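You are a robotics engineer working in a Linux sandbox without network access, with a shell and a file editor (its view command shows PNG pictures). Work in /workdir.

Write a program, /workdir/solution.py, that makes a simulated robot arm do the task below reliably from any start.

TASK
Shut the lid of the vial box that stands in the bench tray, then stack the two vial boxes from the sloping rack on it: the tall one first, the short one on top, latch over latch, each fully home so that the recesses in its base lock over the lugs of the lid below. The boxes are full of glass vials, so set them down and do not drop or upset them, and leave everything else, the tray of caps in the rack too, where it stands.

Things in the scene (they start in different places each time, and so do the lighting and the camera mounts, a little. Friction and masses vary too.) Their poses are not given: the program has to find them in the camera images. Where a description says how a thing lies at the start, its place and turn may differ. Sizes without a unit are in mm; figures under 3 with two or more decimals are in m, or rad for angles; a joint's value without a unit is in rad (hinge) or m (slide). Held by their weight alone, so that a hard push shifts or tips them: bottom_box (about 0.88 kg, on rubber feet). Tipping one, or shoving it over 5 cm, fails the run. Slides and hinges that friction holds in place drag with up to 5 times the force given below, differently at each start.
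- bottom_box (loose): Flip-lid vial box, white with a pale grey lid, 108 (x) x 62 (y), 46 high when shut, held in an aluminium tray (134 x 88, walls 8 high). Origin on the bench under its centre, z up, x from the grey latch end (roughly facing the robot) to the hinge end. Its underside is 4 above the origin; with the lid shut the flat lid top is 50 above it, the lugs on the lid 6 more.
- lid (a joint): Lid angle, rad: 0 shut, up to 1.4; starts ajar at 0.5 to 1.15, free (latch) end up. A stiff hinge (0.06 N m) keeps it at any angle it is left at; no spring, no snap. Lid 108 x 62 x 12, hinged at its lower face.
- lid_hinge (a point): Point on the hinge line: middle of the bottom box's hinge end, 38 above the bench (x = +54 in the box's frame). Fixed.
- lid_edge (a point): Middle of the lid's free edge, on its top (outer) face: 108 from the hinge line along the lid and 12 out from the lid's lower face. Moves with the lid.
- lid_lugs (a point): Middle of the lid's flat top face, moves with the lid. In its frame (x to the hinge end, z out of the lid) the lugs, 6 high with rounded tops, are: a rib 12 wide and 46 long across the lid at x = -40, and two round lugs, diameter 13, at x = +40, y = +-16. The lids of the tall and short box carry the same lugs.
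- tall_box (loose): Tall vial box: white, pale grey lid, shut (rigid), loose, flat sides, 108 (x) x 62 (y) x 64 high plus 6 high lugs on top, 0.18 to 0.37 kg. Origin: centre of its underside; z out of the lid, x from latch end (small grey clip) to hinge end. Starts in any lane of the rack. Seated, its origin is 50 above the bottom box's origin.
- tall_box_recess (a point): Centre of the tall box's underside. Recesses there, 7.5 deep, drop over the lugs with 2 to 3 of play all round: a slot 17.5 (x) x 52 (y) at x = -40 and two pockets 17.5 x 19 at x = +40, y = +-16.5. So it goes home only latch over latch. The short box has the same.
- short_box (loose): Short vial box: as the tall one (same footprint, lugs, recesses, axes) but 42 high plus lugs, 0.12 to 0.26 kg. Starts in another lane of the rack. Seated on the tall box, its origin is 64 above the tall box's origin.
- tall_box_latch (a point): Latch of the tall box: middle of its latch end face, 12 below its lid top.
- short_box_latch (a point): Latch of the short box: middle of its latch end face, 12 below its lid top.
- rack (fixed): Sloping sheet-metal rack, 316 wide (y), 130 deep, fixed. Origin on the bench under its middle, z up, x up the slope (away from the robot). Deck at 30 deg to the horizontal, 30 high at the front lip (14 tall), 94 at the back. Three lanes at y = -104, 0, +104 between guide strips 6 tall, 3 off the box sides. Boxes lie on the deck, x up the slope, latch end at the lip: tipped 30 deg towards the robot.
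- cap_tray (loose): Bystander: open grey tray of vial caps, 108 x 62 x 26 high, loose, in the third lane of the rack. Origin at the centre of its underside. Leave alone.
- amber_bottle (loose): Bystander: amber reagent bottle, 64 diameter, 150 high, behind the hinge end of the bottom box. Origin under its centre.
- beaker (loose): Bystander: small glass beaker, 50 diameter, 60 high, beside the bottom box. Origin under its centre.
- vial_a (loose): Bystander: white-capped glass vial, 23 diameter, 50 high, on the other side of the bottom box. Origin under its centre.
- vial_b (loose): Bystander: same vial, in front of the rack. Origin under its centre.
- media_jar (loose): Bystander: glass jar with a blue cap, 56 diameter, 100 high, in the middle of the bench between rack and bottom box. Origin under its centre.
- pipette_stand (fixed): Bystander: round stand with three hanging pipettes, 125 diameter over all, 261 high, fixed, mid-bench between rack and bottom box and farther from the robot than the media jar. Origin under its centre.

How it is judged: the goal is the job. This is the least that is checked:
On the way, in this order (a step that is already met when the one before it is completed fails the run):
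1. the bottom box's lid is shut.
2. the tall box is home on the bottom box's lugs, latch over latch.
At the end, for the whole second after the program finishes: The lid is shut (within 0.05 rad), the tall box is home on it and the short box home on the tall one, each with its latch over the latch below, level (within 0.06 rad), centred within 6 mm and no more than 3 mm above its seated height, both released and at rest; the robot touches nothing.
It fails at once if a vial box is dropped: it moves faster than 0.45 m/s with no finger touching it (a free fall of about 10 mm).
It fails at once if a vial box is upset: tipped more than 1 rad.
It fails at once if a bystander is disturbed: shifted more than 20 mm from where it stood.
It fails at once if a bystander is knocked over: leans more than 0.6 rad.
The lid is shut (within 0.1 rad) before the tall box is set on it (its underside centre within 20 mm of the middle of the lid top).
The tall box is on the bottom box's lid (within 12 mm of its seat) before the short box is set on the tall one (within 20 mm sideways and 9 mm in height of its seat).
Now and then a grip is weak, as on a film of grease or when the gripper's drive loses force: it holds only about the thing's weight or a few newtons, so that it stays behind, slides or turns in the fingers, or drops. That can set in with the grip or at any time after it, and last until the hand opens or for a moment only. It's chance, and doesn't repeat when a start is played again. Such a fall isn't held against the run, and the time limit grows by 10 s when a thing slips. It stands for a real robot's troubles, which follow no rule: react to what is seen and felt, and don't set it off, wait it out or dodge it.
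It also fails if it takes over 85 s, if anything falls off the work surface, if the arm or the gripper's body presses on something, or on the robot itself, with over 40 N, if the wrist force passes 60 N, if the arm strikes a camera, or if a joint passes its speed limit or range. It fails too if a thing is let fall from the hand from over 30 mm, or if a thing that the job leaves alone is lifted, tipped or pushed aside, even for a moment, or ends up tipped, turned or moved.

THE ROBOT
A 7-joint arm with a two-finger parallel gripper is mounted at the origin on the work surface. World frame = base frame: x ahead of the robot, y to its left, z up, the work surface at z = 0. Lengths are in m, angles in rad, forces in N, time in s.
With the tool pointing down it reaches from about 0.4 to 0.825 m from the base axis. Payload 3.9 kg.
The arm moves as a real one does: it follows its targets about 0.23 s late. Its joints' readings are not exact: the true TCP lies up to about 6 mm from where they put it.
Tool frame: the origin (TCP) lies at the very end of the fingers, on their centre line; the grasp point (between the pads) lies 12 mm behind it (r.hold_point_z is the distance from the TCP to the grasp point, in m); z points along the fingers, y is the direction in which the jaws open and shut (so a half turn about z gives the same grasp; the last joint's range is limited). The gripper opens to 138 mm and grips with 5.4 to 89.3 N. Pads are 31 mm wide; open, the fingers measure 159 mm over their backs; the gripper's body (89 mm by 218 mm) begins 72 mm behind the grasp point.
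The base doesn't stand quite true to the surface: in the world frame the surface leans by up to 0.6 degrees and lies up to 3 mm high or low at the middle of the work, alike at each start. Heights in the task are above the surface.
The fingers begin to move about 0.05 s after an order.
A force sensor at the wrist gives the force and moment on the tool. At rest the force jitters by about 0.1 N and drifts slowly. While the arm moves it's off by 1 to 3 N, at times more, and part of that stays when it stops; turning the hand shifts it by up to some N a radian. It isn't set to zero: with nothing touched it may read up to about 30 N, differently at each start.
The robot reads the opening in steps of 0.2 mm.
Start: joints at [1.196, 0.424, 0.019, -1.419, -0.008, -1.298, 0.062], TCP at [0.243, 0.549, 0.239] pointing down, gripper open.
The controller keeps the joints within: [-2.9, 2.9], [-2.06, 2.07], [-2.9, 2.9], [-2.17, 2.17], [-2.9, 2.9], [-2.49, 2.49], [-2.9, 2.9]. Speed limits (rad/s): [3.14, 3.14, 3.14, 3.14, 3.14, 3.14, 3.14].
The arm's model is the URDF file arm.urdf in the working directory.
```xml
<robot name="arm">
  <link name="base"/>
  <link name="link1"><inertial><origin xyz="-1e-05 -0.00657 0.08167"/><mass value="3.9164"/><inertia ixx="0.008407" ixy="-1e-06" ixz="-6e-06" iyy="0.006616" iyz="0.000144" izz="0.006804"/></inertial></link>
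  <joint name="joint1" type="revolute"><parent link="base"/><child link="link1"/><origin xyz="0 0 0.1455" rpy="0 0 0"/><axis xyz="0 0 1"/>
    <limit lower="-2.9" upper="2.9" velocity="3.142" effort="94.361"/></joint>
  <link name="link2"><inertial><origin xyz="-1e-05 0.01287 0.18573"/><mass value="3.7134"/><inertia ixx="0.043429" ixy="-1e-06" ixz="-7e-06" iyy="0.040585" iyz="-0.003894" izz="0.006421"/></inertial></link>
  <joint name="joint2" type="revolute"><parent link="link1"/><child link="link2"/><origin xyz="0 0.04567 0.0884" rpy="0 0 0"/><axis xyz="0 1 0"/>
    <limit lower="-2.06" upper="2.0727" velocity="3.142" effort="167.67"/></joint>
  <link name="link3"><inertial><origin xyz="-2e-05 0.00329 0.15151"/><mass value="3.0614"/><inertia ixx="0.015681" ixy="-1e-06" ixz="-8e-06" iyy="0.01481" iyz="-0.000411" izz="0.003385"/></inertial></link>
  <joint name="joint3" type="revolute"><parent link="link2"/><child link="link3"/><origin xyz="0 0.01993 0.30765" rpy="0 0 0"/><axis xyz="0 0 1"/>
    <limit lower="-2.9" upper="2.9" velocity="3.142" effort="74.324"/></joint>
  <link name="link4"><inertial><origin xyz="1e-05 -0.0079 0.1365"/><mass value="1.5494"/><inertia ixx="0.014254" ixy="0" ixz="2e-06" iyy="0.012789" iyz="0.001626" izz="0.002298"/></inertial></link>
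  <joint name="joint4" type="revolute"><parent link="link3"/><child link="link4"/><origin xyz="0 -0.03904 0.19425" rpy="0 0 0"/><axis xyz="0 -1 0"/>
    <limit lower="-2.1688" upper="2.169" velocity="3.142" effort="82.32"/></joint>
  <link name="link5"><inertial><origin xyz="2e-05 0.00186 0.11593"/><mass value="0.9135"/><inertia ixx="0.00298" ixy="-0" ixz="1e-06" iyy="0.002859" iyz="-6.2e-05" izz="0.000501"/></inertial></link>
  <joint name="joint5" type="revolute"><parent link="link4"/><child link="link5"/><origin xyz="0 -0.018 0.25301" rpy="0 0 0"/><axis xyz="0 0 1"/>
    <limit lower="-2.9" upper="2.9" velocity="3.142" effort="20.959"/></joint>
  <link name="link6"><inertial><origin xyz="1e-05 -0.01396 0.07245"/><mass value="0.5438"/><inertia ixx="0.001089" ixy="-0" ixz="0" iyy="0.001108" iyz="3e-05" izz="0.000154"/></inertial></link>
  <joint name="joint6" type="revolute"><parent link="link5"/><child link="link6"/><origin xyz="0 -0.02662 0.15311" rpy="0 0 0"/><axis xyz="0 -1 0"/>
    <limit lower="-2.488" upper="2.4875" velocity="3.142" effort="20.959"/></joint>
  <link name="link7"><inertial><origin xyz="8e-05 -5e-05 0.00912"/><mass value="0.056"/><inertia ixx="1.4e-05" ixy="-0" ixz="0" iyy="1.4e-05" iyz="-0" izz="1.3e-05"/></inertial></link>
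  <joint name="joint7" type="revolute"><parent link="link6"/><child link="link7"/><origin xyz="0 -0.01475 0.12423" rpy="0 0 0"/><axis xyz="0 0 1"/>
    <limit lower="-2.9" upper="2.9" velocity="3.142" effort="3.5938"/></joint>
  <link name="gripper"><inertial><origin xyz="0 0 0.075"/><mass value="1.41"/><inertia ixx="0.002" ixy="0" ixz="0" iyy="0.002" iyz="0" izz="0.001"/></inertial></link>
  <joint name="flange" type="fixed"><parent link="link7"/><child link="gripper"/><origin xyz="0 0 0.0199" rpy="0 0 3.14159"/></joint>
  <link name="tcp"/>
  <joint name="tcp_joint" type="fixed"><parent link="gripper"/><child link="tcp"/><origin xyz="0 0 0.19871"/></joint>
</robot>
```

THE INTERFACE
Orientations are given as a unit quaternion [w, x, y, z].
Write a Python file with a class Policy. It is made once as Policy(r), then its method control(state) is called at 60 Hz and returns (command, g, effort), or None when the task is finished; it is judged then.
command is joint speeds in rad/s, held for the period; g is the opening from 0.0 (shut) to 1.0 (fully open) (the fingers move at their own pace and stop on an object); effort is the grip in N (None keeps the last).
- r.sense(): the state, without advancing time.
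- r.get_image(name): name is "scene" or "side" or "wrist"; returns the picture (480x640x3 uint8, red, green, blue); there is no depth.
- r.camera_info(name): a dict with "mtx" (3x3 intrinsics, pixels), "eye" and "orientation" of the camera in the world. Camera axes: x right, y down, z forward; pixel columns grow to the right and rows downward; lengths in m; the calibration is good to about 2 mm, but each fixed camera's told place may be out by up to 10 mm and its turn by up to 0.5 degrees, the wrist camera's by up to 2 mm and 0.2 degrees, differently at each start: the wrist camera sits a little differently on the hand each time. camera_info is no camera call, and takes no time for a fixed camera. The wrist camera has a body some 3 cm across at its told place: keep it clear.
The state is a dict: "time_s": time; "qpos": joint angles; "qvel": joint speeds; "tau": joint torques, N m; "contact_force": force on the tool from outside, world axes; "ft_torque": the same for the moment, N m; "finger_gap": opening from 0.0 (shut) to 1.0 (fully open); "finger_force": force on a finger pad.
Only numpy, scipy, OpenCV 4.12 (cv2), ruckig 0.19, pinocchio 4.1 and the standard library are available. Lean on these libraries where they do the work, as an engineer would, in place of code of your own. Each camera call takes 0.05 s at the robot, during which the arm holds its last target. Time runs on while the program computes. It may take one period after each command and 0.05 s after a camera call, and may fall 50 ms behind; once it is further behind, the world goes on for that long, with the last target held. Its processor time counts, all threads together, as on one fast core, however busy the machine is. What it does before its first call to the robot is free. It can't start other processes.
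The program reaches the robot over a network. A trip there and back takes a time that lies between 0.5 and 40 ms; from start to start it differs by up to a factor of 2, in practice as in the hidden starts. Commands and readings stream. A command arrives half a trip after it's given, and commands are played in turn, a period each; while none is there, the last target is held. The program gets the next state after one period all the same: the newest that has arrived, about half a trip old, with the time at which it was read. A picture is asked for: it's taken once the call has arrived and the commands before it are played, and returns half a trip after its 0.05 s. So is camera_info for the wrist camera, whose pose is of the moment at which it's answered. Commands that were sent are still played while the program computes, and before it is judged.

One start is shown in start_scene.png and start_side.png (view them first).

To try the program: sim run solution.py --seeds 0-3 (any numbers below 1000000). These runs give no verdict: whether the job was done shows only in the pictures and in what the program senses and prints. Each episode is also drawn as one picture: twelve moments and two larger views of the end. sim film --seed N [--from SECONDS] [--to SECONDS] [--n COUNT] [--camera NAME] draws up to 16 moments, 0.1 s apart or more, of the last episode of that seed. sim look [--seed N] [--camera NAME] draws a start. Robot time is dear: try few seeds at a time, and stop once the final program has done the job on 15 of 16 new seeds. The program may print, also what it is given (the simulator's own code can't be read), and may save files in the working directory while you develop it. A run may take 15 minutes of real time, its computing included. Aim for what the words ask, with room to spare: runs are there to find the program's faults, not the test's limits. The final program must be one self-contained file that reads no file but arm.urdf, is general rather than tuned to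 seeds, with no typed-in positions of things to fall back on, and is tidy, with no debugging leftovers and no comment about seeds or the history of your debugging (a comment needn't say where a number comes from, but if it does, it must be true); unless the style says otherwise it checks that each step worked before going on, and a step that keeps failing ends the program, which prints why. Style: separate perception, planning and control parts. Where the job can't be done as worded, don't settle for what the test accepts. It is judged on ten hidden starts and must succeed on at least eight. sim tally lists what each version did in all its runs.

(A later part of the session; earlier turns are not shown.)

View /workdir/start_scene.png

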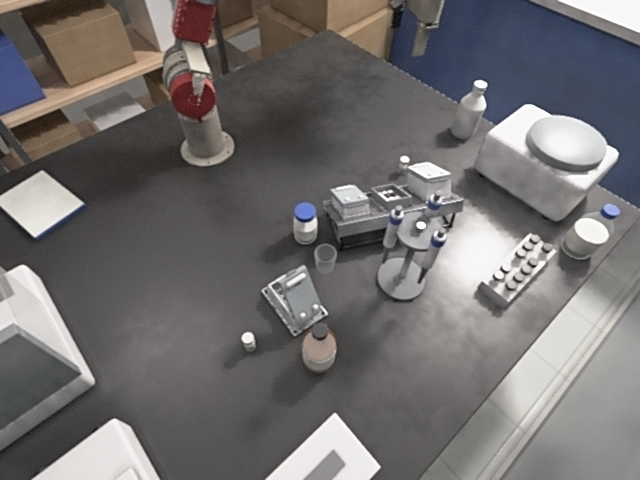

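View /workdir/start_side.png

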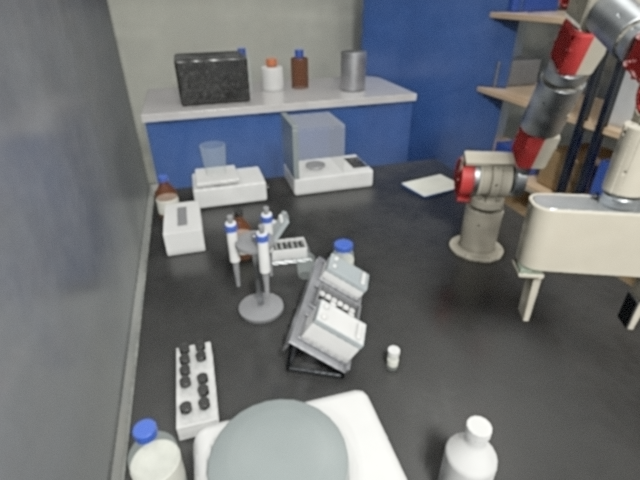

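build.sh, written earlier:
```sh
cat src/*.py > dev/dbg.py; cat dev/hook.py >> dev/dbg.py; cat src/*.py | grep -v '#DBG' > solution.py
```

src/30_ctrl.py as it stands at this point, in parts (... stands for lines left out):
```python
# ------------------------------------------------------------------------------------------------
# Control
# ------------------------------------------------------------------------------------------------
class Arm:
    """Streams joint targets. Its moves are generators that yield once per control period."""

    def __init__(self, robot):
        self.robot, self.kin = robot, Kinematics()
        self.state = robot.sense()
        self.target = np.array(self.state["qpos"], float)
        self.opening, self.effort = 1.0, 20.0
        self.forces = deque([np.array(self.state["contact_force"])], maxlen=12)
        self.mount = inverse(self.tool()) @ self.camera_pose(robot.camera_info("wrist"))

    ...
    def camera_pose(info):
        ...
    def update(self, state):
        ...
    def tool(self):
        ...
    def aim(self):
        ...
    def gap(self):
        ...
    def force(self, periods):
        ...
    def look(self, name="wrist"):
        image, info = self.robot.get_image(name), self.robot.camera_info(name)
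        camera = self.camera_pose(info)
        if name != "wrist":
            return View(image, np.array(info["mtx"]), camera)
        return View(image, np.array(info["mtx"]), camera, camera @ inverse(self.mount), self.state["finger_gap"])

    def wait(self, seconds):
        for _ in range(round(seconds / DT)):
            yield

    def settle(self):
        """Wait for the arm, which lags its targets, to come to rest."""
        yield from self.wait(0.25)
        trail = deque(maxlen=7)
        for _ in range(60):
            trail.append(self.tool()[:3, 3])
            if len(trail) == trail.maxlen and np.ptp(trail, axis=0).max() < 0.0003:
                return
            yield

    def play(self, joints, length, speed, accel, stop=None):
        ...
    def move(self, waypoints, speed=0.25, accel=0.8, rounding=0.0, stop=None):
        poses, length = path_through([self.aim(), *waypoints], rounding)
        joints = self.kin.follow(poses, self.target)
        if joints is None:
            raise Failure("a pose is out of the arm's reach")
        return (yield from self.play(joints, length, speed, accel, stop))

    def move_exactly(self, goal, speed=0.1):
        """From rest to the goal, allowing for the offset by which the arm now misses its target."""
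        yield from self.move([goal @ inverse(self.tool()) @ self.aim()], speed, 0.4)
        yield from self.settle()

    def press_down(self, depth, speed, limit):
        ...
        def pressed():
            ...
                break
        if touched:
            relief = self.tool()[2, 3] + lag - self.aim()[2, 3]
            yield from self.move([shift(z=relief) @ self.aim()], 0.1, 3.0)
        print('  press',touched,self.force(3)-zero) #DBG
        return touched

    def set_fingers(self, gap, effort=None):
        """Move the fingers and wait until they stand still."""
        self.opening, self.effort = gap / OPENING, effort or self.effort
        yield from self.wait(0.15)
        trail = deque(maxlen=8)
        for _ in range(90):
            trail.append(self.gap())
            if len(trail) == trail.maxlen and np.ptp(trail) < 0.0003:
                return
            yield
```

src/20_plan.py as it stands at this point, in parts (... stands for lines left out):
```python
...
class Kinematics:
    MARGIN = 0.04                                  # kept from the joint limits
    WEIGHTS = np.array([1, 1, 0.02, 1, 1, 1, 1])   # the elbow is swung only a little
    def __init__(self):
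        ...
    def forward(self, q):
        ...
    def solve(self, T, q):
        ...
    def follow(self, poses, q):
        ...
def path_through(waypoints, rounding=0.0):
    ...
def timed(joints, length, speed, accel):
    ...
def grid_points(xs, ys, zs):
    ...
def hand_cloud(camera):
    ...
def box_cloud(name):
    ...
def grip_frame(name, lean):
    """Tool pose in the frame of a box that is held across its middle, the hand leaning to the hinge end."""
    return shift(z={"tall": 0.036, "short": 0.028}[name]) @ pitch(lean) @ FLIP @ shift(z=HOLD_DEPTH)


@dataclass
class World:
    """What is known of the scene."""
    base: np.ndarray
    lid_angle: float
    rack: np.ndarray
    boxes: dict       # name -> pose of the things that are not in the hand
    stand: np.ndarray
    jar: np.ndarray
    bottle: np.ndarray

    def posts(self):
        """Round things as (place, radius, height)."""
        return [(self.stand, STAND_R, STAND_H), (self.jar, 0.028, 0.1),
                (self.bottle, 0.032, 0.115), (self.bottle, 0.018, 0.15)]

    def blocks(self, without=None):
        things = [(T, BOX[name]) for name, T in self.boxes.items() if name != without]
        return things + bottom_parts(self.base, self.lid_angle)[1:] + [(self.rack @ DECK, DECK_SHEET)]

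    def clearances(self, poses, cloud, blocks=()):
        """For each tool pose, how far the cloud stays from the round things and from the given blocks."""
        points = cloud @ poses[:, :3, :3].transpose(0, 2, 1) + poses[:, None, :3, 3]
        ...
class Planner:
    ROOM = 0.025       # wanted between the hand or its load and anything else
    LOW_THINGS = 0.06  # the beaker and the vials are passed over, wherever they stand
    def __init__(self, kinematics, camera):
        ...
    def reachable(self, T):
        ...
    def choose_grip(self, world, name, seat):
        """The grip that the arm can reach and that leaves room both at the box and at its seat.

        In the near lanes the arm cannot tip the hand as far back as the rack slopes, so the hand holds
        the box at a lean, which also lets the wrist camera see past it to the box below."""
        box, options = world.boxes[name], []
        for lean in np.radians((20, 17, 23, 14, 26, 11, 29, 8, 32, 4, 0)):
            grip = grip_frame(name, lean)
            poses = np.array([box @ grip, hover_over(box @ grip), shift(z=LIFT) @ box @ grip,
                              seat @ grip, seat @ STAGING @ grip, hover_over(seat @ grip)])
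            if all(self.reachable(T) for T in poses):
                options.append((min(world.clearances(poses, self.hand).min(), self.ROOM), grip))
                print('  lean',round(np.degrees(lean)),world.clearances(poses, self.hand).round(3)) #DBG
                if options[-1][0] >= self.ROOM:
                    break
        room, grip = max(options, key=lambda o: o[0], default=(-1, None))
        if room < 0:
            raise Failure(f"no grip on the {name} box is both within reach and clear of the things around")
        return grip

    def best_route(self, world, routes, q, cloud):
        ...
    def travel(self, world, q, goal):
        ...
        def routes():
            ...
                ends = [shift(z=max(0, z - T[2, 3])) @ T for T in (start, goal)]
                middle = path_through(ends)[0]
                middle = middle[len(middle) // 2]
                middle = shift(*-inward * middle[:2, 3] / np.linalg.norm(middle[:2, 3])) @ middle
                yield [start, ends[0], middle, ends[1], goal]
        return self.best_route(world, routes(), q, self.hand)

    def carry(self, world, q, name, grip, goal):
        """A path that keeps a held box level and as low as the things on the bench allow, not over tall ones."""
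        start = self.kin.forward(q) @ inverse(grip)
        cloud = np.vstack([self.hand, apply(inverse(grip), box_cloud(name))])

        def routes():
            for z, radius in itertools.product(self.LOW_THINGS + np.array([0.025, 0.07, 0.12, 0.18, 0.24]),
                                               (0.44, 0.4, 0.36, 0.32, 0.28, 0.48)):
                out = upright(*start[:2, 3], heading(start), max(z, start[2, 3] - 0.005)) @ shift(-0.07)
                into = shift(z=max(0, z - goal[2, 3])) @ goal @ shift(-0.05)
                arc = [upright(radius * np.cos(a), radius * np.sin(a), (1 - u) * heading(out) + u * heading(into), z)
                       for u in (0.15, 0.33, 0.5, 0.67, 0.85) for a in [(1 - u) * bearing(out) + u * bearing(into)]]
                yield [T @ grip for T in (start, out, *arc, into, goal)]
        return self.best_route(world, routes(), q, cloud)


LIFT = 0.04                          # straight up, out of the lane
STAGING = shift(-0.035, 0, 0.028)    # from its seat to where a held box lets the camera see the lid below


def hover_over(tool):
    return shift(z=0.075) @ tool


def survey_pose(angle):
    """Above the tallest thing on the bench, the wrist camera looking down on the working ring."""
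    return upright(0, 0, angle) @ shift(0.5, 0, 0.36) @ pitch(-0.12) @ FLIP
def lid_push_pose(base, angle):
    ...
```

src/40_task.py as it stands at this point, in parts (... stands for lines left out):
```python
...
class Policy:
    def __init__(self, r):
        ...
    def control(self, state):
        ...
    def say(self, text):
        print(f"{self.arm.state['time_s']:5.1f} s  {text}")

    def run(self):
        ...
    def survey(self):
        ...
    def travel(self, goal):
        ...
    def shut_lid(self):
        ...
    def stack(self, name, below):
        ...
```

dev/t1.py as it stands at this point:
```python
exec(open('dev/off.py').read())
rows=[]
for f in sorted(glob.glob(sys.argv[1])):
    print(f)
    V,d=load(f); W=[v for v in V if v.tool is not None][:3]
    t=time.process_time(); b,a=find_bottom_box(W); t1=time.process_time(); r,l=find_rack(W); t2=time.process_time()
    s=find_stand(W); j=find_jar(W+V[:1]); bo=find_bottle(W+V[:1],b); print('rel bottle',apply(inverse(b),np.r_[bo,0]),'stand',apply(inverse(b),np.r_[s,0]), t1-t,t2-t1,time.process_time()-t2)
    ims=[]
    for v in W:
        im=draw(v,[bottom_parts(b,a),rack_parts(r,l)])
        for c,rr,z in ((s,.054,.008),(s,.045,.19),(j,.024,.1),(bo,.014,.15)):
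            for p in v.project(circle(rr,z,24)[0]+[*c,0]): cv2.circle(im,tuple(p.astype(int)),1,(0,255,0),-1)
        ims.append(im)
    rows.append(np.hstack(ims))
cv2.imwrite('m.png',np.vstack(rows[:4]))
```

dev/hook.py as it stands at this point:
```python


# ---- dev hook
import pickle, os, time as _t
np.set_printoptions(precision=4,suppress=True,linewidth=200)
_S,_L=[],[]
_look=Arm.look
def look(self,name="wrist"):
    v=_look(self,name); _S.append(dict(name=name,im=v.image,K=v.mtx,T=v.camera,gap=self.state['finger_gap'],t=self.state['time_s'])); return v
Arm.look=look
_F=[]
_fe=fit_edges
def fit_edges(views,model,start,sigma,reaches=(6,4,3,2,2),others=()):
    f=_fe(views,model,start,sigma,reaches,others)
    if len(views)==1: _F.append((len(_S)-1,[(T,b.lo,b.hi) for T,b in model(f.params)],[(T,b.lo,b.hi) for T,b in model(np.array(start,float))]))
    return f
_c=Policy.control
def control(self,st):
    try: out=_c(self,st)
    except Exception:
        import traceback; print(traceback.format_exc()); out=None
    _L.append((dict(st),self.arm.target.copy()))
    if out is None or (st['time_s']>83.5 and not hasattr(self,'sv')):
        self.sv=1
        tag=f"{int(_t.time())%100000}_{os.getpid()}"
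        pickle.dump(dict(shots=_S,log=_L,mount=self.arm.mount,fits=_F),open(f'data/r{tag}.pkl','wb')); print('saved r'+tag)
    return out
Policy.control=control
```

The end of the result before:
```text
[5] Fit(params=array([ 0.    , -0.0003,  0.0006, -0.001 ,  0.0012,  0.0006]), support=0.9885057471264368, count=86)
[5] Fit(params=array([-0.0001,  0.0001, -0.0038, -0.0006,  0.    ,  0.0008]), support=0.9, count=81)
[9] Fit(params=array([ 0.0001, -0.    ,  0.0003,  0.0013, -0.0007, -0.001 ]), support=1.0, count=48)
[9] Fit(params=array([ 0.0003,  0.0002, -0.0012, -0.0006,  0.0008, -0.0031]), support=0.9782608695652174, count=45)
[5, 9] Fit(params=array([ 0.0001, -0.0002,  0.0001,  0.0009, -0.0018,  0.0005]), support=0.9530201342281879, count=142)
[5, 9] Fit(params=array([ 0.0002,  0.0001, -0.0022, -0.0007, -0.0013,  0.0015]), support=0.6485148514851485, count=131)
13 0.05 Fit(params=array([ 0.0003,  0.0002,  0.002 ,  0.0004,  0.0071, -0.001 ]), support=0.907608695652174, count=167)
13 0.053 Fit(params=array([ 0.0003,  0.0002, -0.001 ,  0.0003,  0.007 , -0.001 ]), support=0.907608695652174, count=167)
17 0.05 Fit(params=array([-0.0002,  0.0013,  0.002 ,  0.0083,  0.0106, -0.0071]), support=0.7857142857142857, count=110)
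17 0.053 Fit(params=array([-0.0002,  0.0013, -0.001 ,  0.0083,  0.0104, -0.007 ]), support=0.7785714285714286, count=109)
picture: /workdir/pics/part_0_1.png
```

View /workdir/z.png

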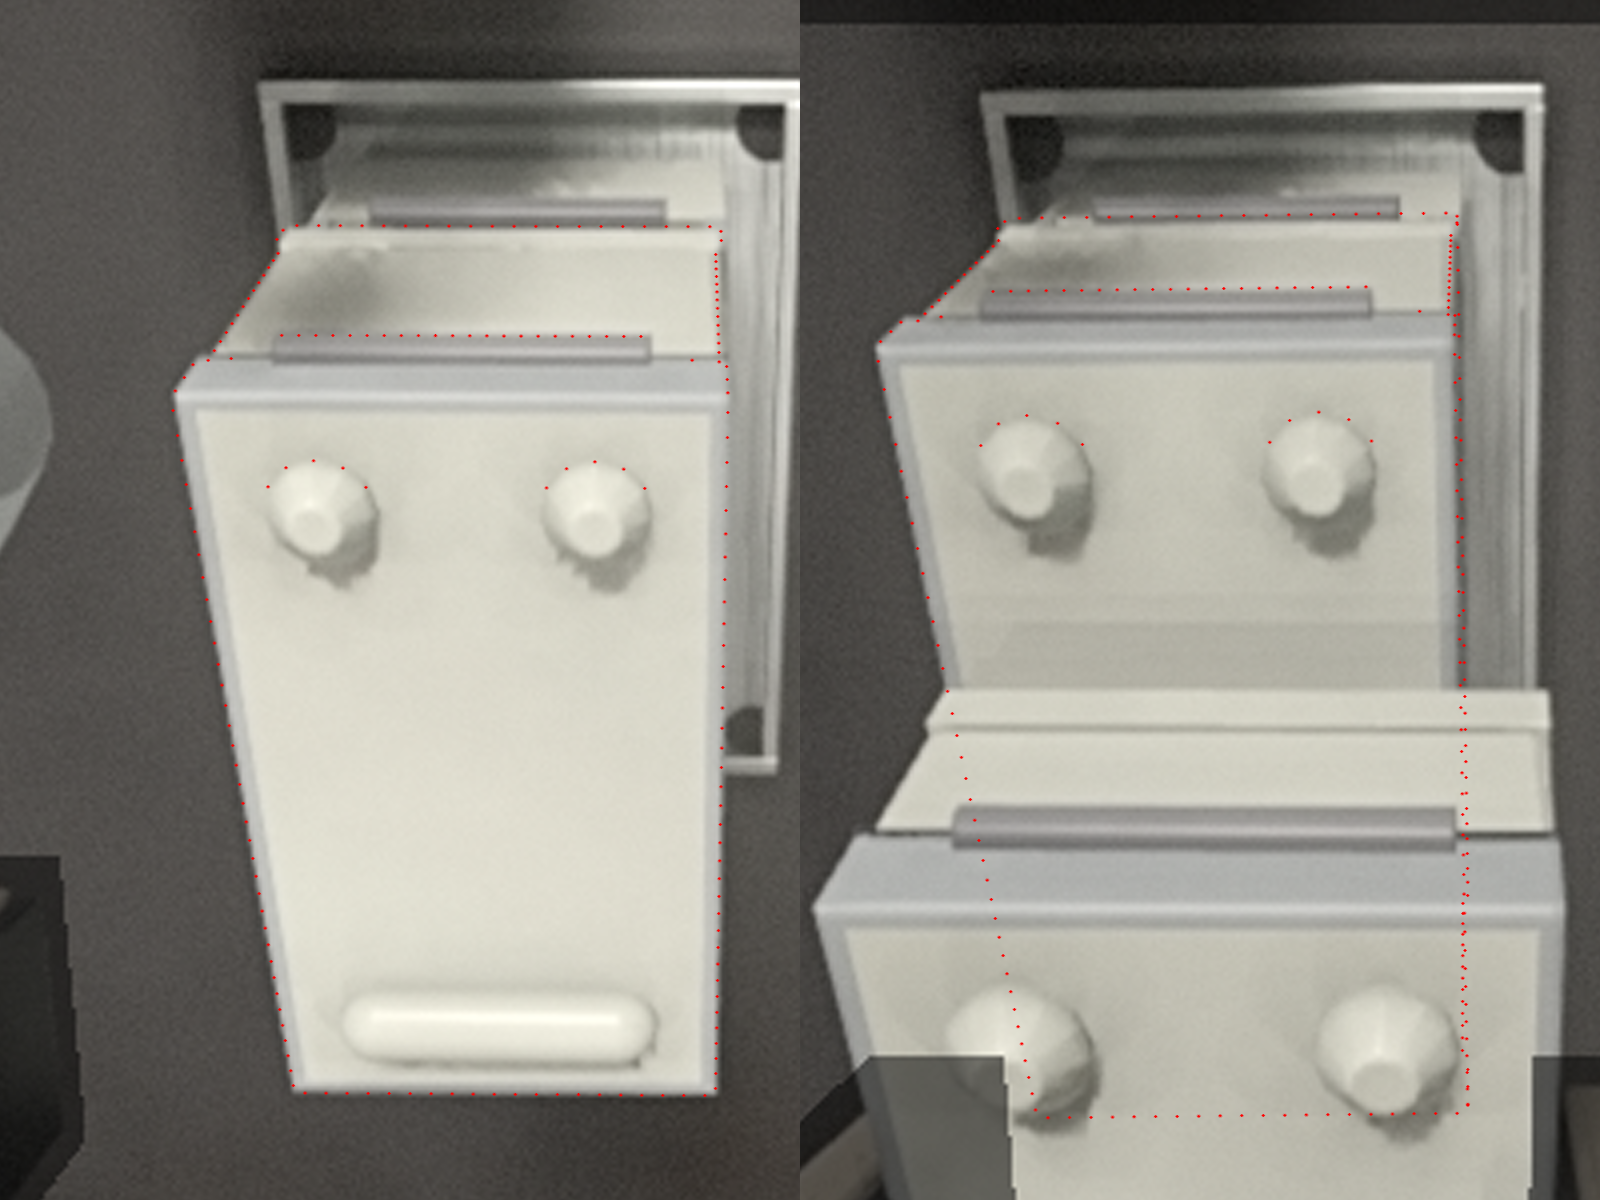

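```bash
cd /workdir; python3 - <<'E'
c=open('src/30_ctrl.py').read()
c=c.replace('''    """Streams joint targets. Its moves are generators that yield once per control period."""
''','''    """Streams joint targets. Its moves are generators that yield once per control period."""

    START = np.array([1.196, 0.424, 0.019, -1.419, -0.008, -1.298, 0.062])
''')
c=c.replace('''        self.target = np.array(self.state["qpos"], float)
''','''        q = np.array(self.state["qpos"], float)
        # Speeds add up from the controller's start target, which the first reading misses by some mrad.
        self.target = self.START.copy() if np.abs(q - self.START).max() < 0.02 else q
''')
c=c.replace("image, info = self.robot.get_image(name), self.robot.camera_info(name)","info, image = self.robot.camera_info(name), self.robot.get_image(name)")
a=c.index('    def settle('); b=c.index('    def play(')
c=c[:a]+'''    def settle(self, within=0.001, patience=1.5):
        """Wait for the arm, which lags and may swing through the play of its gears, to rest near its target."""
        yield from self.wait(0.2)
        trail, goal = deque(maxlen=9), self.aim()[:3, 3]
        for _ in range(round(patience / DT)):
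            trail.append(self.tool()[:3, 3])
            if (len(trail) == trail.maxlen and np.ptp(trail, axis=0).max() < within / 2
                    and np.linalg.norm(trail[-1] - goal) < within):
                return
            yield

'''+c[b:]
a=c.index('    def move_exactly('); b=c.index('    def set_fingers(')
c=c[:a]+'''    def move_until_touch(self, goal, speed, limit, accel=0.3):
        """From rest, go down to the goal until the upward force rises by limit; returns whether it did."""
        zero = self.force(10)

        def touch():
            return self.force(3)[2] - zero[2] > limit
        touched = yield from self.move([goal], speed, accel, stop=touch)
        for _ in range(20):
            if touched := touched or touch():
                yield from self.move([shift(z=self.tool()[2, 3] - self.aim()[2, 3]) @ self.aim()], 0.2, 3.0)
                break
            yield
        print('    press',touched,self.force(3)-zero) #DBG
        return touched

'''+c[b:]
open('src/30_ctrl.py','w').write(c)

p=open('src/20_plan.py').read()
p=p.replace('''poses = np.array([box @ grip, hover_over(box @ grip), shift(z=LIFT) @ box @ grip,
                              seat @ grip, seat @ STAGING @ grip, hover_over(seat @ grip)])''','''poses = np.array([box @ grip, hover_over(box @ grip), seat @ grip, hover_over(seat @ grip)])''')
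p=p.replace('''    def carry(self, world, q, name, grip, goal):
        """A path that keeps a held box level and as low as the things on the bench allow, not over tall ones."""
        start = self.kin.forward(q) @ inverse(grip)
''','''    def carry(self, world, q, name, grip, goal):
        """A path that lifts a held box clear, then keeps it level and as low as the things on the bench allow."""
        start = self.kin.forward(q) @ inverse(grip)
        clear = shift(z=0.035) @ start
''')
p=p.replace("max(z, start[2, 3] - 0.005)) @ shift(-0.07)","max(z, clear[2, 3] - 0.005)) @ shift(-0.07)").replace("for T in (start, out, *arc","for T in (start, clear, out, *arc")
p=p.replace('''LIFT = 0.04                          # straight up, out of the lane
STAGING = shift(-0.035, 0, 0.028)    # from its seat to where a held box lets the camera see the lid below


''','')
p=p.replace('''    def posts(self):''','''    def seat(self, name):
        """Where a box belongs: on the lid of the one below it."""
        return self.base @ shift(z=LID_TOP_Z) if name == "tall" else self.boxes["tall"] @ shift(z=HEIGHT["tall"])

    def move_stack(self, base):
        """Take a new measurement of the bottom box, with the boxes that are home on it."""
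        for name in self.stacked:
            self.boxes[name] = base @ inverse(self.base) @ self.boxes[name]
        self.base = base

    def stack_parts(self):
        return bottom_parts(self.base, self.lid_angle)[1:] + [(self.boxes[n], BOX[n]) for n in self.stacked]

    def posts(self):''')
p=p.replace("    bottle: np.ndarray\n","    bottle: np.ndarray\n    stacked: tuple = ()\n")
p=p.replace('''    def blocks(self, without=None):
        things = [(T, BOX[name]) for name, T in self.boxes.items() if name != without]''','''    def blocks(self):
        things = [(T, BOX[name]) for name, T in self.boxes.items()]''')
open('src/20_plan.py','w').write(p)
E
cat > src/40_task.py <<'E'
# ------------------------------------------------------------------------------------------------
# Task
# ------------------------------------------------------------------------------------------------
class Setback(Exception):
    """An attempt at a box went wrong in a way that another attempt may mend."""


class Dropped(Setback):
    """The box has left the fingers."""


def is_home(seat, box):
    offset, turn = difference(seat, box)
    print('    home?',offset*1000,turn) #DBG
    return np.hypot(*offset[:2]) < 0.005 and offset[2] < 0.0035 and np.hypot(*turn[:2]) < 0.04 and abs(turn[2]) < 0.08


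def displacement(name, A, B):
    """How far the corners of a box move between two poses."""
    return np.linalg.norm(apply(A, BOX[name].corners) - apply(B, BOX[name].corners), axis=1).max()


class Policy:
    ATTEMPTS = 5
    OPEN_GAP = 0.094     # leaves the fingers midway between a box and its neighbours in the rack
    GRIP_FORCE = 50.0
    TEST_LIFT = 0.014    # a box that slips out now drops back behind the lip of its lane
    OVER_SEAT = 0.035    # where a carry ends
    OVER_LUGS = 0.011    # where a box is lined up before it goes down

    def __init__(self, r):
        self.arm = Arm(r)
        self.planner = Planner(self.arm.kin, self.arm.mount)
        self.world = None
        self.grip = None   # tool pose in the frame of the box that is held
        self.steps = self.run()

    def control(self, state):
        arm = self.arm
        arm.update(state)
        before = arm.target
        try:
            next(self.steps)
        except StopIteration:
            return None
        except Failure as reason:
            self.say(f"giving up: {reason}")
            return None
        return (arm.target - before) / DT, arm.opening, arm.effort

    def say(self, text):
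        print(f"{self.arm.state['time_s']:5.1f} s  {text}")

    def run(self):
        yield from self.survey()
        yield from self.shut_lid()
        for name in ("tall", "short"):
            yield from self.stack(name)

    def travel(self, goal, within=0.003):
        yield from self.arm.play(*self.planner.travel(self.world, self.arm.target, goal), 0.45, 1.0)
        yield from self.arm.settle(within)

    def survey(self):
        arm, views = self.arm, []
        scene = arm.look("scene")
        arm.opening = 0.0
        for angle in (0.5, 0.0, -0.5):
            yield from arm.move([survey_pose(angle)], 0.6, 1.5)
            yield from arm.settle(0.006)
            views.append(arm.look())
        base, angle = find_bottom_box(views)
        rack, lanes = find_rack(views)
        self.world = World(base, angle, rack, {name: lane_pose(rack, y) for name, y in lanes.items()},
                           find_stand(views), find_jar([*views, scene]), find_bottle([*views, scene], base))
        print('    base',base[:3,3],heading(base),'rack',rack[:3,3],'rel stand',apply(inverse(base),np.r_[self.world.stand,0]),'rel bottle',apply(inverse(base),np.r_[self.world.bottle,0])) #DBG
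        yield
        self.say(f"surveyed; the lid is open by {angle:.2f} rad")

    def shut_lid(self):
        """Sweep the lid down with the shut fingers, press it home and look that it is shut."""
        arm, world = self.arm, self.world
        for _ in range(3):
            arm.opening = 0.0
            yield from self.travel(shift(z=0.04) @ lid_push_pose(world.base, world.lid_angle + 0.2))
            world.base, world.lid_angle, _ = fit_bottom_box([arm.look()], world.base, world.lid_angle, (6, 4, 3, 2))
            print('    lid',_) #DBG
            sweep = np.linspace(world.lid_angle + 0.2, 0.1, 12)
            yield from arm.move([lid_push_pose(world.base, a) for a in sweep], 0.08, 0.3, 0.02)
            yield from arm.settle(0.003)
            touched = yield from arm.move_until_touch(shift(z=-0.008) @ lid_push_pose(world.base, 0), 0.012, 9)
            print('    touch',arm.tool()[2,3]-world.base[2,3]) #DBG
            yield from arm.move([shift(z=0.02) @ arm.aim()], 0.1)
            arm.opening = self.OPEN_GAP / OPENING
            yield from arm.move([world.base @ shift(-0.015, 0, 0.125) @ FLIP])
            yield from arm.settle(0.002)
            view = arm.look()
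            world.base, world.lid_angle, fit = max(
                (fit_bottom_box([view], world.base, a, (6, 4, 3, 2)) for a in (0, best_lid_angle([view], world.base))),
                key=lambda result: result[2].support)
            print('    lid',fit) #DBG
            if touched and world.lid_angle < 0.04 and fit.support > FAIR:
                world.lid_angle = 0.0
                self.say("the lid is shut")
                return
            self.say(f"the lid is not shut yet ({world.lid_angle:.2f} rad)")
        raise Failure("the lid does not shut")

    def stack(self, name):
        for _ in range(self.ATTEMPTS):
            try:
                yield from self.pick(name)
                yield from self.carry(name)
                yield from self.set_down(name)
                yield from self.release(name)
            except Dropped as reason:
                self.say(f"{name} box: {reason}")
                yield from self.look_for(name)
            except Setback as reason:
                self.say(f"{name} box: {reason}")
            else:
                self.world.stacked += (name,)
                self.say(f"the {name} box is home")
                return
        raise Failure(f"the {name} box is not home after {self.ATTEMPTS} attempts")

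    def lost(self):
        return self.arm.gap() < BOX_W - 0.006

    def look_at_load(self, name):
        """Measure the box in the fingers anew; returns the view and how far the box has slipped."""
        if self.lost():
            raise Dropped("it has left the fingers")
        view = self.arm.look()
        box = find_held_box(view, name, self.grip)
        if box is None:
            return view, np.inf
        slip = displacement(name, view.tool @ inverse(self.grip), box)
        self.grip = inverse(box) @ view.tool
        print('    slip',round(slip*1000,1),self.arm.gap(),self.arm.state['finger_force']) #DBG
        return view, slip

    def let_go(self):
        """Open the fingers and rise above the box."""
        yield from self.arm.set_fingers(self.OPEN_GAP)
        yield from self.arm.move([hover_over(self.arm.aim())])
        yield from self.arm.settle(0.002)

    def pick(self, name):
        """Grip the box where it rests, lift it a little and see that it stays put in the fingers."""
        arm, world = self.arm, self.world
        self.grip = self.planner.choose_grip(world, name, world.seat(name))
        arm.opening = self.OPEN_GAP / OPENING
        hover = hover_over(world.boxes[name] @ self.grip)
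        if displacement(name, hover, arm.aim()) > 0.015:
            yield from self.travel(hover)
        box = find_resting_box(arm.look(), name, world.boxes[name])
        if box is None:
            raise Dropped("it is not where it was expected")
        world.boxes[name] = box
        yield from arm.move([shift(z=0.055) @ box @ self.grip], 0.1, 0.5)
        if (yield from arm.move_until_touch(box @ self.grip, 0.08, 15)):
            yield from self.let_go()
            raise Setback("the fingers met something on the way down")
        yield from arm.settle(0.002)
        yield from arm.set_fingers(0.0, self.GRIP_FORCE)
        if abs(arm.gap() - BOX_W) > 0.004:
            yield from self.let_go()
            raise Setback("the fingers did not close on its sides")
        self.look_at_load(name)
        down = arm.aim()
        yield from arm.move([shift(z=self.TEST_LIFT) @ down], 0.05, 0.3)
        yield from arm.wait(0.35)
        if self.look_at_load(name)[1] > 0.003:
            yield from arm.move_until_touch(down, 0.03, 6)
            yield from self.let_go()
            raise Setback("it slipped as it was lifted")
        del world.boxes[name]
        self.say(f"holding the {name} box")

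    def carry(self, name):
        arm, world = self.arm, self.world
        path = self.planner.carry(world, arm.target, name, self.grip, world.seat(name) @ shift(z=self.OVER_SEAT))
        if (yield from arm.play(*path, 0.3, 0.5, stop=self.lost)):
            raise Dropped("it left the fingers on the way")
        yield from arm.settle(0.004)

    def sight_seat(self, name):
        """From one picture, the poses of the held box and of its seat."""
        world = self.world
        view, _ = self.look_at_load(name)
        box = view.tool @ inverse(self.grip)
        base = fit_tray(view, world.base, [*world.stack_parts(), (box, BOX[name])])
        if base is not None:
            world.move_stack(base)
        print('    rel',*difference(world.seat(name),box)) #DBG
        return box, world.seat(name)

    def set_down(self, name):
        """Line the box up over the lugs and lower it until it bears, as often as it takes to get it home."""
        arm = self.arm
        for _ in range(3):
            for _ in range(4):
                box, seat = self.sight_seat(name)
                ready = seat @ shift(z=self.OVER_LUGS)
                if displacement(name, box, ready) < 0.002:
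                    break
                yield from arm.move([ready @ self.grip], 0.06, 0.25)
                yield from arm.settle()
            yield from arm.move_until_touch(seat @ shift(z=-0.005) @ self.grip, 0.012, 6)
            yield from arm.wait(0.2)
            box, seat = self.sight_seat(name)
            if is_home(seat, box):
                return
            self.say(f"the {name} box did not go home; lifting it again")
            yield from arm.move([shift(z=self.OVER_LUGS) @ arm.aim()], 0.05, 0.25)
            yield from arm.settle()
        raise Failure(f"the {name} box does not go down over the lugs")

    def release(self, name):
        """Let go and look that the box is home."""
        arm, world = self.arm, self.world
        world.boxes[name] = arm.tool() @ inverse(self.grip)
        yield from self.let_go()
        view = arm.look()
        box = find_resting_box(view, name, world.boxes[name])
        if box is None:
            raise Dropped("it is not to be seen on the stack")
        world.boxes[name] = box
        base = fit_tray(view, world.base, [*world.stack_parts(), (box, BOX[name])])
        if base is not None:
            world.move_stack(base)
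        if not is_home(world.seat(name), box):
            raise Setback("it is not home after letting go")

    def look_for(self, name):
        """Rise and find a box that is not where it should be."""
        arm, world = self.arm, self.world
        last = world.boxes.pop(name) if name in world.boxes else arm.tool() @ inverse(self.grip)
        arm.opening = self.OPEN_GAP / OPENING
        yield from arm.move([hover_over(arm.aim())])
        yield from self.travel(upright(*last[:2, 3], heading(last), 0.28) @ pitch(0.1) @ FLIP)
        spots = [lane_pose(world.rack, y) for y in LANES] + [world.seat(name)]
        box = find_fallen_box([arm.look()], name, last, [T for T in spots if np.linalg.norm((T - last)[:2, 3]) < 0.1])
        if box is None:
            raise Failure(f"the {name} box is not to be seen standing upright")
        world.boxes[name] = box
E
python3 - <<'E'
h=open('/workdir/dev/hook.py').read()
h=h.replace("    if len(views)==1: _F.append","    if 0: _F.append")
h=h.replace("_c=Policy.control","""_fb=fit_box
def fit_box(views,name,guesses,sigma,others=()):
    r=_fb(views,name,guesses,sigma,others); _F.append((len(_S)-1,[(r[0],BOX[name].lo,BOX[name].hi)],name)); return r
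_c=Policy.control""")
h=h.replace("    _L.append(","    w=self.arm.opening==0 and self.arm.effort>30 and .055<self.arm.gap()<.064 and st['finger_force']<30 and _L and _L[-1][0]['finger_force']>=30\n    if w: print('WEAK',st['time_s'],st['finger_force'])\n    _L.append(")
open('/workdir/dev/hook.py','w').write(h)
E
sh build.sh; sim run dev/dbg.py --seeds 2-5 | grep -v 'colour\|stand \['
```

```text
seed 2: ran (56.03 s, 1.62 s of it while the program computed)
  peaks (forces smoothed over 0.04 s; joint_speed as a share of its limit): {'wrist_N': 18.47, 'joint_speed': 0.4}
  printed:
    bottom Fit(params=array([ 0.    ,  0.0001, -0.0049, -0.0002, -0.    ,  0.0002,  1.0832]), support=0.7917675544794189, count=327) [202.  74.  78.  69.  80.]
    rack Fit(params=array([ 0.4747,  0.2405, -0.4237, -0.0064]), support=0.8100208768267223, count=388) {'tall': 0.0, 'short': 0.104, 'caps': -0.104} [(292, True), (201, False), (212, False)]
      6.0 s  surveyed; the lid is open by 1.08 rad
      route 0 0.24 0.034 [ 0.4807 -0.2876  0.2528]
        lid Fit(params=array([-0.0011, -0.0011, -0.0002,  0.0001,  0.    , -0.0013,  1.3301]), support=0.6666666666666666, count=74)
        press True [-2.3084  4.992  16.7374]
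        touch 0.049555389311243446
        lid Fit(params=array([-0.001 ,  0.0004, -0.0005, -0.0001, -0.    , -0.0001, -0.0139]), support=0.8490566037735849, count=180)
     13.8 s  the lid is shut
      lean 20 [0.147 0.147 0.039 0.057]
      route 5 0.79 0.02 [ 0.4504 -0.0283  0.25  ]
        box 2 Fit(params=array([ 0.0001, -0.0011,  0.0015, -0.0019,  0.0156,  0.0063]), support=0.8227848101265823, count=130)
        press False [-0.155  -0.0048 -0.022 ]
        box 12 Fit(params=array([ 0.0003, -0.0009,  0.001 ,  0.0016,  0.0025, -0.0005]), support=0.7314814814814815, count=79)
        slip 1.6 0.06210401221107719 49.98641788959503
        box 12 Fit(params=array([ 0.0009, -0.0005,  0.0016,  0.0011,  0.0011, -0.0016]), support=0.7407407407407407, count=80)
        slip 2.1 0.06210401221107719 49.987664222717285
     21.2 s  holding the tall box
      route 3 0.83 0.015 [ 0.3555 -0.0005  0.152 ]
        box 12 Fit(params=array([-0.0005,  0.0006, -0.0012,  0.0013, -0.0023, -0.0033]), support=0.7222222222222222, count=78)
        slip 1.7 0.06210401221107719 49.9875944852829
        tray Fit(params=array([ 0.    ,  0.0003, -0.0002, -0.    ,  0.    ,  0.0025]), support=1.0, count=48)
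        rel [-0.0007  0.0005  0.0343] [ 0.0021 -0.0032 -0.005 ]
        box 12 Fit(params=array([-0.0001,  0.0002, -0.0004,  0.0007, -0.0018, -0.0014]), support=0.75, count=81)
        slip 0.6 0.06210401221107719 49.987417459487915
        tray Fit(params=array([-0.0001, -0.    , -0.0001, -0.    ,  0.    , -0.0007]), support=1.0, count=47)
        rel [-0.0001  0.0002  0.0108] [ 0.0008 -0.0015 -0.0006]
        press True [ 0.9608 -0.0399 11.3825]
        box 2 Fit(params=array([-0.0005,  0.0002, -0.    ,  0.0014,  0.0087, -0.0006]), support=0.8055555555555556, count=87)
        slip 0.8 0.06210401221107719 49.981359243392944
        tray Fit(params=array([-0.0001, -0.    , -0.    , -0.    ,  0.    , -0.0002]), support=1.0, count=47)
        rel [-0.0006  0.0007  0.0013] [0.0023 0.0099 0.009 ]
        home? [-0.5946  0.7024  1.2739] [0.0023 0.0099 0.009 ]
        box 2 Fit(params=array([ 0.0001,  0.0001, -0.0008,  0.0044,  0.0033,  0.0117]), support=0.7934782608695652, count=146)
        tray Fit(params=array([ 0.0004,  0.0001,  0.0002, -0.    ,  0.    ,  0.001 ]), support=0.9838709677419355, count=61)
        home? [-0.8714  0.7215  0.2758] [0.0067 0.0132 0.0195]
     30.4 s  the tall box is home
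      lean 20 [0.247 0.247 0.055 0.065]
      route 4 0.89 0.03 [0.4182 0.0151 0.25  ]
        box 2 Fit(params=array([ 0.0006, -0.0017,  0.001 , -0.0032,  0.0065,  0.0048]), support=0.9069767441860465, count=156)
        press False [ 0.1412 -0.0193 -0.097 ]
        box 2 Fit(params=array([ 0.0003, -0.001 , -0.0002,  0.0001,  0.0015, -0.0004]), support=0.8118811881188119, count=82)
        slip 1.1 0.06210401221107719 49.994972348213196
    WEAK 36.7333 22.133738100528717
        box 4 Fit(params=array([-0.0011,  0.0001,  0.0049,  0.0013,  0.0529, -0.0006]), support=0.8235294117647058, count=84)
        slip 13.9 0.06210401221107719 12.663902789354324
        press False [0.5058 0.9187 2.2897]
     40.8 s  short box: it slipped as it was lifted
      lean 20 [0.246 0.246 0.055 0.065]
        box 2 Fit(params=array([-0.0001,  0.0008, -0.0002, -0.001 ,  0.0003, -0.0004]), support=0.8953488372093024, count=154)
        press False [-0.1818  0.3008  0.3421]
        box 2 Fit(params=array([ 0.0011, -0.0015,  0.0013,  0.0001,  0.0047, -0.0012]), support=0.8316831683168316, count=84)
        slip 2.5 0.06210401221107719 49.99786734580994
        box 2 Fit(params=array([-0.0002,  0.0005, -0.0017, -0.0005, -0.0098,  0.0004]), support=0.84, count=84)
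        slip 2.3 0.06210401221107719 49.99831795692444
     45.0 s  holding the short box
      route 4 0.93 0.012 [0.3556 0.0153 0.1471]
        box 12 Fit(params=array([-0.0001,  0.0001,  0.0002,  0.0011,  0.0063,  0.0003]), support=0.7, count=70)
        slip 0.6 0.06210401221107719 49.998167753219604
        tray Fit(params=array([ 0.0002,  0.0001,  0.0001, -0.    , -0.    , -0.0005]), support=1.0, count=49)
        rel [-0.0008 -0.001   0.0353] [ 0.0016  0.004  -0.0003]
        box 12 Fit(params=array([ 0.0001, -0.    ,  0.0002,  0.0006,  0.0004, -0.0007]), support=0.75, count=75)
        slip 0.2 0.06210401221107719 49.99831438064575
        tray Fit(params=array([-0.0001, -0.0001, -0.    , -0.    ,  0.    , -0.0001]), support=1.0, count=49)
        rel [-0.     -0.0002  0.0112] [ 0.0006  0.0009 -0.0003]
        press True [-1.2355  1.2468 12.3723]
        box 2 Fit(params=array([ 0.0007, -0.    , -0.0006, -0.0009, -0.0217, -0.001 ]), support=0.78, count=78)
        slip 1.9 0.06210401221107719 50.000635385513306
        tray Fit(params=array([-0., -0., -0., -0.,  0.,  0.]), support=1.0, count=49)
        rel [ 0.0007  0.0001 -0.0008] [-0.003  -0.0211 -0.    ]
        home? [ 0.742   0.1273 -0.8367] [-0.003  -0.0211 -0.    ]
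        box 2 Fit(params=array([ 0.0001,  0.0001,  0.0012, -0.0014,  0.0095, -0.0002]), support=0.877906976744186, count=151)
        tray Fit(params=array([ 0.0003,  0.0002,  0.0001, -0.    ,  0.    ,  0.0006]), support=1.0, count=62)
        home? [0.5674 0.1206 0.2249] [-0.0044 -0.0116 -0.0009]
     54.7 s  the short box is home
    saved r17689_7804
seed 3: ran (47.14 s, 1.14 s of it while the program computed)
  peaks (forces smoothed over 0.04 s; joint_speed as a share of its limit): {'wrist_N': 17.33, 'joint_speed': 0.39}
  printed:
    bottom Fit(params=array([-0.    ,  0.0019, -0.005 ,  0.0001,  0.0001,  0.0025,  1.0323]), support=0.7996108949416343, count=411) [244.  75.  65.  88.  82.]
    rack Fit(params=array([ 0.4785, -0.2697, -0.2606, -0.0042]), support=0.6865384615384615, count=357) {'tall': 0.104, 'short': -0.104, 'caps': 0.0} [(299, True), (229, False), (229, False)]
      6.1 s  surveyed; the lid is open by 1.03 rad
      route 0 0.49 0.036 [ 0.5221 -0.0336  0.2562]
        lid Fit(params=array([ 0.001 , -0.002 ,  0.0011,  0.    , -0.    ,  0.0029,  1.0035]), support=0.8118811881188119, count=82)
        press True [-4.1012 -0.8606 14.9997]
        touch 0.048152668636081135
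        lid Fit(params=array([-0.0006,  0.0003, -0.0009, -0.0002, -0.    , -0.0028, -0.0229]), support=0.8962264150943396, count=190)
     14.2 s  the lid is shut
      lean 20 [0.046 0.099 0.032 0.057]
      route 1 0.38 0.02 [0.4499 0.0114 0.1339]
        box 2 Fit(params=array([-0.0011, -0.0013,  0.001 ,  0.0037,  0.0135, -0.    ]), support=0.8525641025641025, count=133)
        press False [-0.0597  0.1961  0.1729]
        box 2 Fit(params=array([ 0.0005, -0.0011,  0.002 , -0.0001,  0.0083, -0.0014]), support=0.7777777777777778, count=84)
        slip 2.8 0.06210401221107719 49.96647119522095
        box 2 Fit(params=array([ 0.0002,  0.0001, -0.0002, -0.0003, -0.0036, -0.0013]), support=0.7870370370370371, count=85)
        slip 0.5 0.06210401221107719 49.96924102306366
     20.9 s  holding the tall box
      route 1 0.71 0.014 [0.3155 0.0078 0.1079]
        box 2 Fit(params=array([-0.0002,  0.0003, -0.0005,  0.0013,  0.0006, -0.0018]), support=0.7962962962962963, count=86)
        slip 0.7 0.06210401221107719 49.96915876865387
        tray Fit(params=array([ 0.0006,  0.0002, -0.0002, -0.    ,  0.    ,  0.001 ]), support=1.0, count=47)
        rel [-0.0008 -0.0005  0.0347] [ 0.0018 -0.0005 -0.0036]
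        box 2 Fit(params=array([-0.0001,  0.0002, -0.0003,  0.0015, -0.0011, -0.0004]), support=0.8055555555555556, count=87)
        slip 0.5 0.06210401221107719 49.96966481208801
        tray Fit(params=array([-0.0001, -0.0002, -0.0002, -0.    ,  0.    ,  0.0005]), support=1.0, count=49)
        rel [-0.0003  0.0007  0.0109] [ 0.0016 -0.0007  0.0002]
        press True [ 0.5432 -0.264  11.3383]
        box 2 Fit(params=array([-0.0003,  0.0001,  0.0005,  0.002 ,  0.0087, -0.0018]), support=0.8055555555555556, count=87)
        slip 1.1 0.06210401221107719 49.95237171649933
        tray Fit(params=array([-0.0001, -0.0001, -0.0002, -0.    ,  0.    , -0.0002]), support=1.0, count=48)
        rel [-0.0003  0.0004  0.0016] [0.0047 0.0092 0.0027]
        home? [-0.2906  0.4301  1.6181] [0.0047 0.0092 0.0027]
        box 2 Fit(params=array([ 0.0003,  0.0003, -0.0011, -0.0025, -0.0038,  0.0081]), support=0.7608695652173914, count=140)
        tray Fit(params=array([ 0.0001,  0.0006,  0.0002, -0.    ,  0.    ,  0.0005]), support=1.0, count=62)
        home? [-0.0618  0.171   0.3204] [0.0022 0.0054 0.0104]
     29.6 s  the tall box is home
      lean 20 [0.234 0.234 0.045 0.083]
      route 1 0.58 0.03 [ 0.4302 -0.0824  0.1422]
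        box 2 Fit(params=array([-0.0006, -0.0021,  0.0025,  0.003 ,  0.0045, -0.0013]), support=0.9418604651162791, count=162)
        press False [-0.007   0.0661  0.1352]
        box 2 Fit(params=array([-0.0003, -0.0008,  0.0001, -0.    ,  0.0076,  0.0022]), support=0.8910891089108911, count=90)
        slip 1.1 0.06210401221107719 49.9857759475708
        box 2 Fit(params=array([ 0.0004, -0.0003,  0.0006, -0.0009, -0.0009,  0.0007]), support=0.8712871287128713, count=88)
        slip 0.8 0.06210401221107719 49.98349070549011
     36.7 s  holding the short box
      route 3 0.78 0.015 [ 0.428  -0.0821  0.146 ]
        box 2 Fit(params=array([-0.0004,  0.0002, -0.0006, -0.0004,  0.0014, -0.0003]), support=0.7821782178217822, count=79)
        slip 0.8 0.06210401221107719 49.98359978199005
        tray Fit(params=array([ 0.    ,  0.0002,  0.0003, -0.    , -0.    ,  0.0005]), support=1.0, count=50)
        rel [-0.0009  0.0002  0.0342] [-0.     -0.0003 -0.0003]
        box 2 Fit(params=array([ 0.0001, -0.    , -0.0001, -0.0004, -0.0025, -0.0007]), support=0.7920792079207921, count=80)
        slip 0.3 0.06210401221107719 49.98389661312103
        tray Fit(params=array([ 0.0001, -0.0002,  0.0002, -0.    , -0.    , -0.0011]), support=1.0, count=49)
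        rel [ 0.0001 -0.0001  0.0108] [-0.0005 -0.0022  0.0007]
        press True [ 0.3448 -0.1689 11.2831]
        box 2 Fit(params=array([-0.0005,  0.0001,  0.0004,  0.0004,  0.0121,  0.    ]), support=0.8118811881188119, count=82)
        slip 1.2 0.06210401221107719 49.99478995800018
        tray Fit(params=array([ 0.    , -0.0001, -0.    , -0.    ,  0.    , -0.0007]), support=1.0, count=50)
        rel [-0.0008  0.0001  0.0003] [0.0005 0.0125 0.0021]
        home? [-0.8258  0.1089  0.3047] [0.0005 0.0125 0.0021]
        box 2 Fit(params=array([-0.0002,  0.001 , -0.001 ,  0.0015, -0.0045,  0.0022]), support=0.8895348837209303, count=153)
        tray Fit(params=array([ 0.    ,  0.0005,  0.0003, -0.    ,  0.    ,  0.0017]), support=1.0, count=62)
        home? [-1.0737  0.5508 -0.9639] [0.002  0.008  0.0026]
     45.8 s  the short box is home
    saved r17657_7807
seed 4: ran (43.77 s, 1.36 s of it while the program computed)
  peaks (forces smoothed over 0.04 s; joint_speed as a share of its limit): {'wrist_N': 16.15, 'joint_speed': 0.41}
  printed:
    bottom Fit(params=array([-0.0001,  0.0008, -0.0026,  0.    ,  0.0001, -0.0006,  0.8303]), support=0.5932203389830508, count=350) [242. 141.  59. 120.  53.]
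    rack Fit(params=array([ 0.4832,  0.193 ,  0.0743, -0.007 ]), support=0.6868131868131868, count=375) {'tall': 0.0, 'short': -0.104, 'caps': 0.104} [(328, True), (328, True), (213, True)]
      6.0 s  surveyed; the lid is open by 0.83 rad
      route 0 0.27 0.042 [ 0.5104 -0.1987  0.2551]
        lid Fit(params=array([-0.001 ,  0.0002, -0.0029, -0.0001,  0.    ,  0.0002,  0.8988]), support=0.8303571428571429, count=93)
        press True [-2.8714  1.2361 15.1765]
        touch 0.04967314586551422
        lid Fit(params=array([-0.0007,  0.0005, -0.001 , -0.0002,  0.    , -0.0025, -0.0237]), support=0.7924528301886793, count=168)
     13.4 s  the lid is shut
      lean 20 [0.064 0.064 0.036 0.056]
      route 1 0.37 0.02 [0.4326 0.0246 0.1323]
        box 2 Fit(params=array([ 0.0002, -0.0012, -0.0003,  0.004 ,  0.0111, -0.0004]), support=0.9125, count=146)
        press False [0.5145 0.4156 0.2763]
        box 2 Fit(params=array([ 0.0001,  0.0001,  0.0004,  0.0012,  0.0023, -0.0017]), support=0.8611111111111112, count=93)
        slip 0.7 0.06210401221107719 49.91820216178894
        box 2 Fit(params=array([ 0.0002,  0.    , -0.0001, -0.0006, -0.0031, -0.0012]), support=0.8796296296296297, count=95)
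        slip 0.4 0.06210401221107719 49.914026856422424
     19.5 s  holding the tall box
      route 0 0.56 0.011 [0.4341 0.0368 0.1544]
        box 12 Fit(params=array([ 0.0006, -0.0005,  0.0014,  0.0004,  0.004 , -0.0025]), support=0.6851851851851852, count=74)
        slip 1.9 0.06210401221107719 49.91380333900452
        tray Fit(params=array([-0.0002,  0.0003, -0.0006, -0.    ,  0.    ,  0.0017]), support=1.0, count=46)
        rel [ 0.0006 -0.0013  0.0373] [ 0.0008  0.0032 -0.0052]
        box 12 Fit(params=array([-0.0001,  0.0001, -0.    ,  0.0009,  0.0012, -0.001 ]), support=0.7222222222222222, count=78)
        slip 0.2 0.06210401221107719 49.91413593292236
        tray Fit(params=array([-0.0002, -0.0002, -0.0004, -0.    ,  0.    ,  0.0007]), support=1.0, count=48)
        rel [-0.      0.0001  0.0114] [ 0.0009  0.0016 -0.0014]
        press True [ 1.2413  0.1042 12.1594]
        box 12 Fit(params=array([-0.0001, -0.    , -0.0001,  0.0006,  0.0037,  0.0014]), support=0.7431192660550459, count=81)
        slip 0.4 0.06210401221107719 49.889631271362305
        tray Fit(params=array([-0.0001, -0.    , -0.0003, -0.    ,  0.    ,  0.0001]), support=1.0, count=48)
        rel [0.0001 0.0006 0.0003] [0.0036 0.0044 0.0104]
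        home? [0.0674 0.6167 0.2828] [0.0036 0.0044 0.0104]
        box 2 Fit(params=array([ 0.0007,  0.0001,  0.0005,  0.0014, -0.0009,  0.0047]), support=0.8152173913043478, count=150)
        tray Fit(params=array([ 0.0002,  0.0004,  0.0002, -0.    ,  0.    ,  0.0007]), support=0.9838709677419355, count=61)
        home? [0.5615 0.2943 0.6071] [0.005  0.0035 0.0143]
     28.2 s  the tall box is home
      lean 23 [0.046 0.047 0.046 0.091]
      route 1 0.28 0.028 [ 0.4435 -0.0255  0.1389]
        box 2 Fit(params=array([ 0.0008, -0.0011,  0.0022,  0.0007,  0.0061, -0.0038]), support=0.9127906976744186, count=157)
        press False [ 0.044   0.0745 -0.358 ]
        box 2 Fit(params=array([-0.0001, -0.0007,  0.0003, -0.0001,  0.0076,  0.0005]), support=0.8514851485148515, count=86)
        slip 1.1 0.06210401221107719 49.9773108959198
        box 2 Fit(params=array([ 0.0003, -0.0001, -0.    , -0.0019, -0.0054, -0.001 ]), support=0.8910891089108911, count=90)
        slip 0.5 0.06210401221107719 49.97918128967285
     34.2 s  holding the short box
      route 1 0.48 0.014 [ 0.3949 -0.0129  0.1467]
        box 2 Fit(params=array([-0.0002,  0.    , -0.    ,  0.0004,  0.0045,  0.0017]), support=0.7623762376237624, count=77)
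        slip 0.4 0.06210401221107719 49.97924208641052
        tray Fit(params=array([ 0.    ,  0.0002,  0.0002, -0.    , -0.    , -0.0004]), support=1.0, count=52)
        rel [-0.0003 -0.0001  0.0347] [0.0028 0.0026 0.002 ]
        box 2 Fit(params=array([-0.    ,  0.    , -0.0002,  0.0008, -0.0022,  0.0021]), support=0.7920792079207921, count=80)
        slip 0.4 0.06210401221107719 49.978991746902466
        tray Fit(params=array([ 0.    , -0.0002,  0.0002, -0.    , -0.    , -0.0003]), support=1.0, count=52)
        rel [-0.0001  0.0002  0.0106] [ 0.0007 -0.0017  0.0037]
        press True [ 0.7355  0.0656 11.0228]
        box 12 Fit(params=array([ 0.0013, -0.0005,  0.0003, -0.0009, -0.0161, -0.0006]), support=0.7029702970297029, count=71)
        slip 1.8 0.06210401221107719 49.97640252113342
        tray Fit(params=array([-0.0001, -0.0001, -0.0001, -0.    ,  0.    , -0.0001]), support=1.0, count=49)
        rel [ 0.0009 -0.0007 -0.0002] [-0.003  -0.0154 -0.0003]
        home? [ 0.9047 -0.7137 -0.2096] [-0.003  -0.0154 -0.0003]
        box 2 Fit(params=array([-0.001 ,  0.0012,  0.    ,  0.0005,  0.0199,  0.0021]), support=0.8546511627906976, count=147)
        tray Fit(params=array([ 0.0002,  0.0005,  0.0002, -0.    ,  0.    ,  0.001 ]), support=1.0, count=62)
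        home? [-0.3543 -0.0343 -0.4225] [-0.0025  0.0045  0.0007]
     42.4 s  the short box is home
    saved r17652_7808
seed 5: ran (6.79 s, 0.57 s of it while the program computed)
  peaks (forces smoothed over 0.04 s; joint_speed as a share of its limit): {'wrist_N': 5.79, 'joint_speed': 0.29}
  printed:
    bottom Fit(params=array([-0.0032, -0.0003, -0.0013,  0.    , -0.    , -0.0122,  1.4009]), support=0.3678861788617886, count=181) [68. 97. 78. 78. 69.]
      4.9 s  giving up: the bottom box was not found
    saved r17593_7809
seed 2 drawn, picture: /workdir/pics/film_10_2.png
seed 3 drawn, picture: /workdir/pics/film_10_3.png
seed 4 drawn, picture: /workdir/pics/film_10_4.png
seed 5 drawn, picture: /workdir/pics/film_10_5.png
4 run
```

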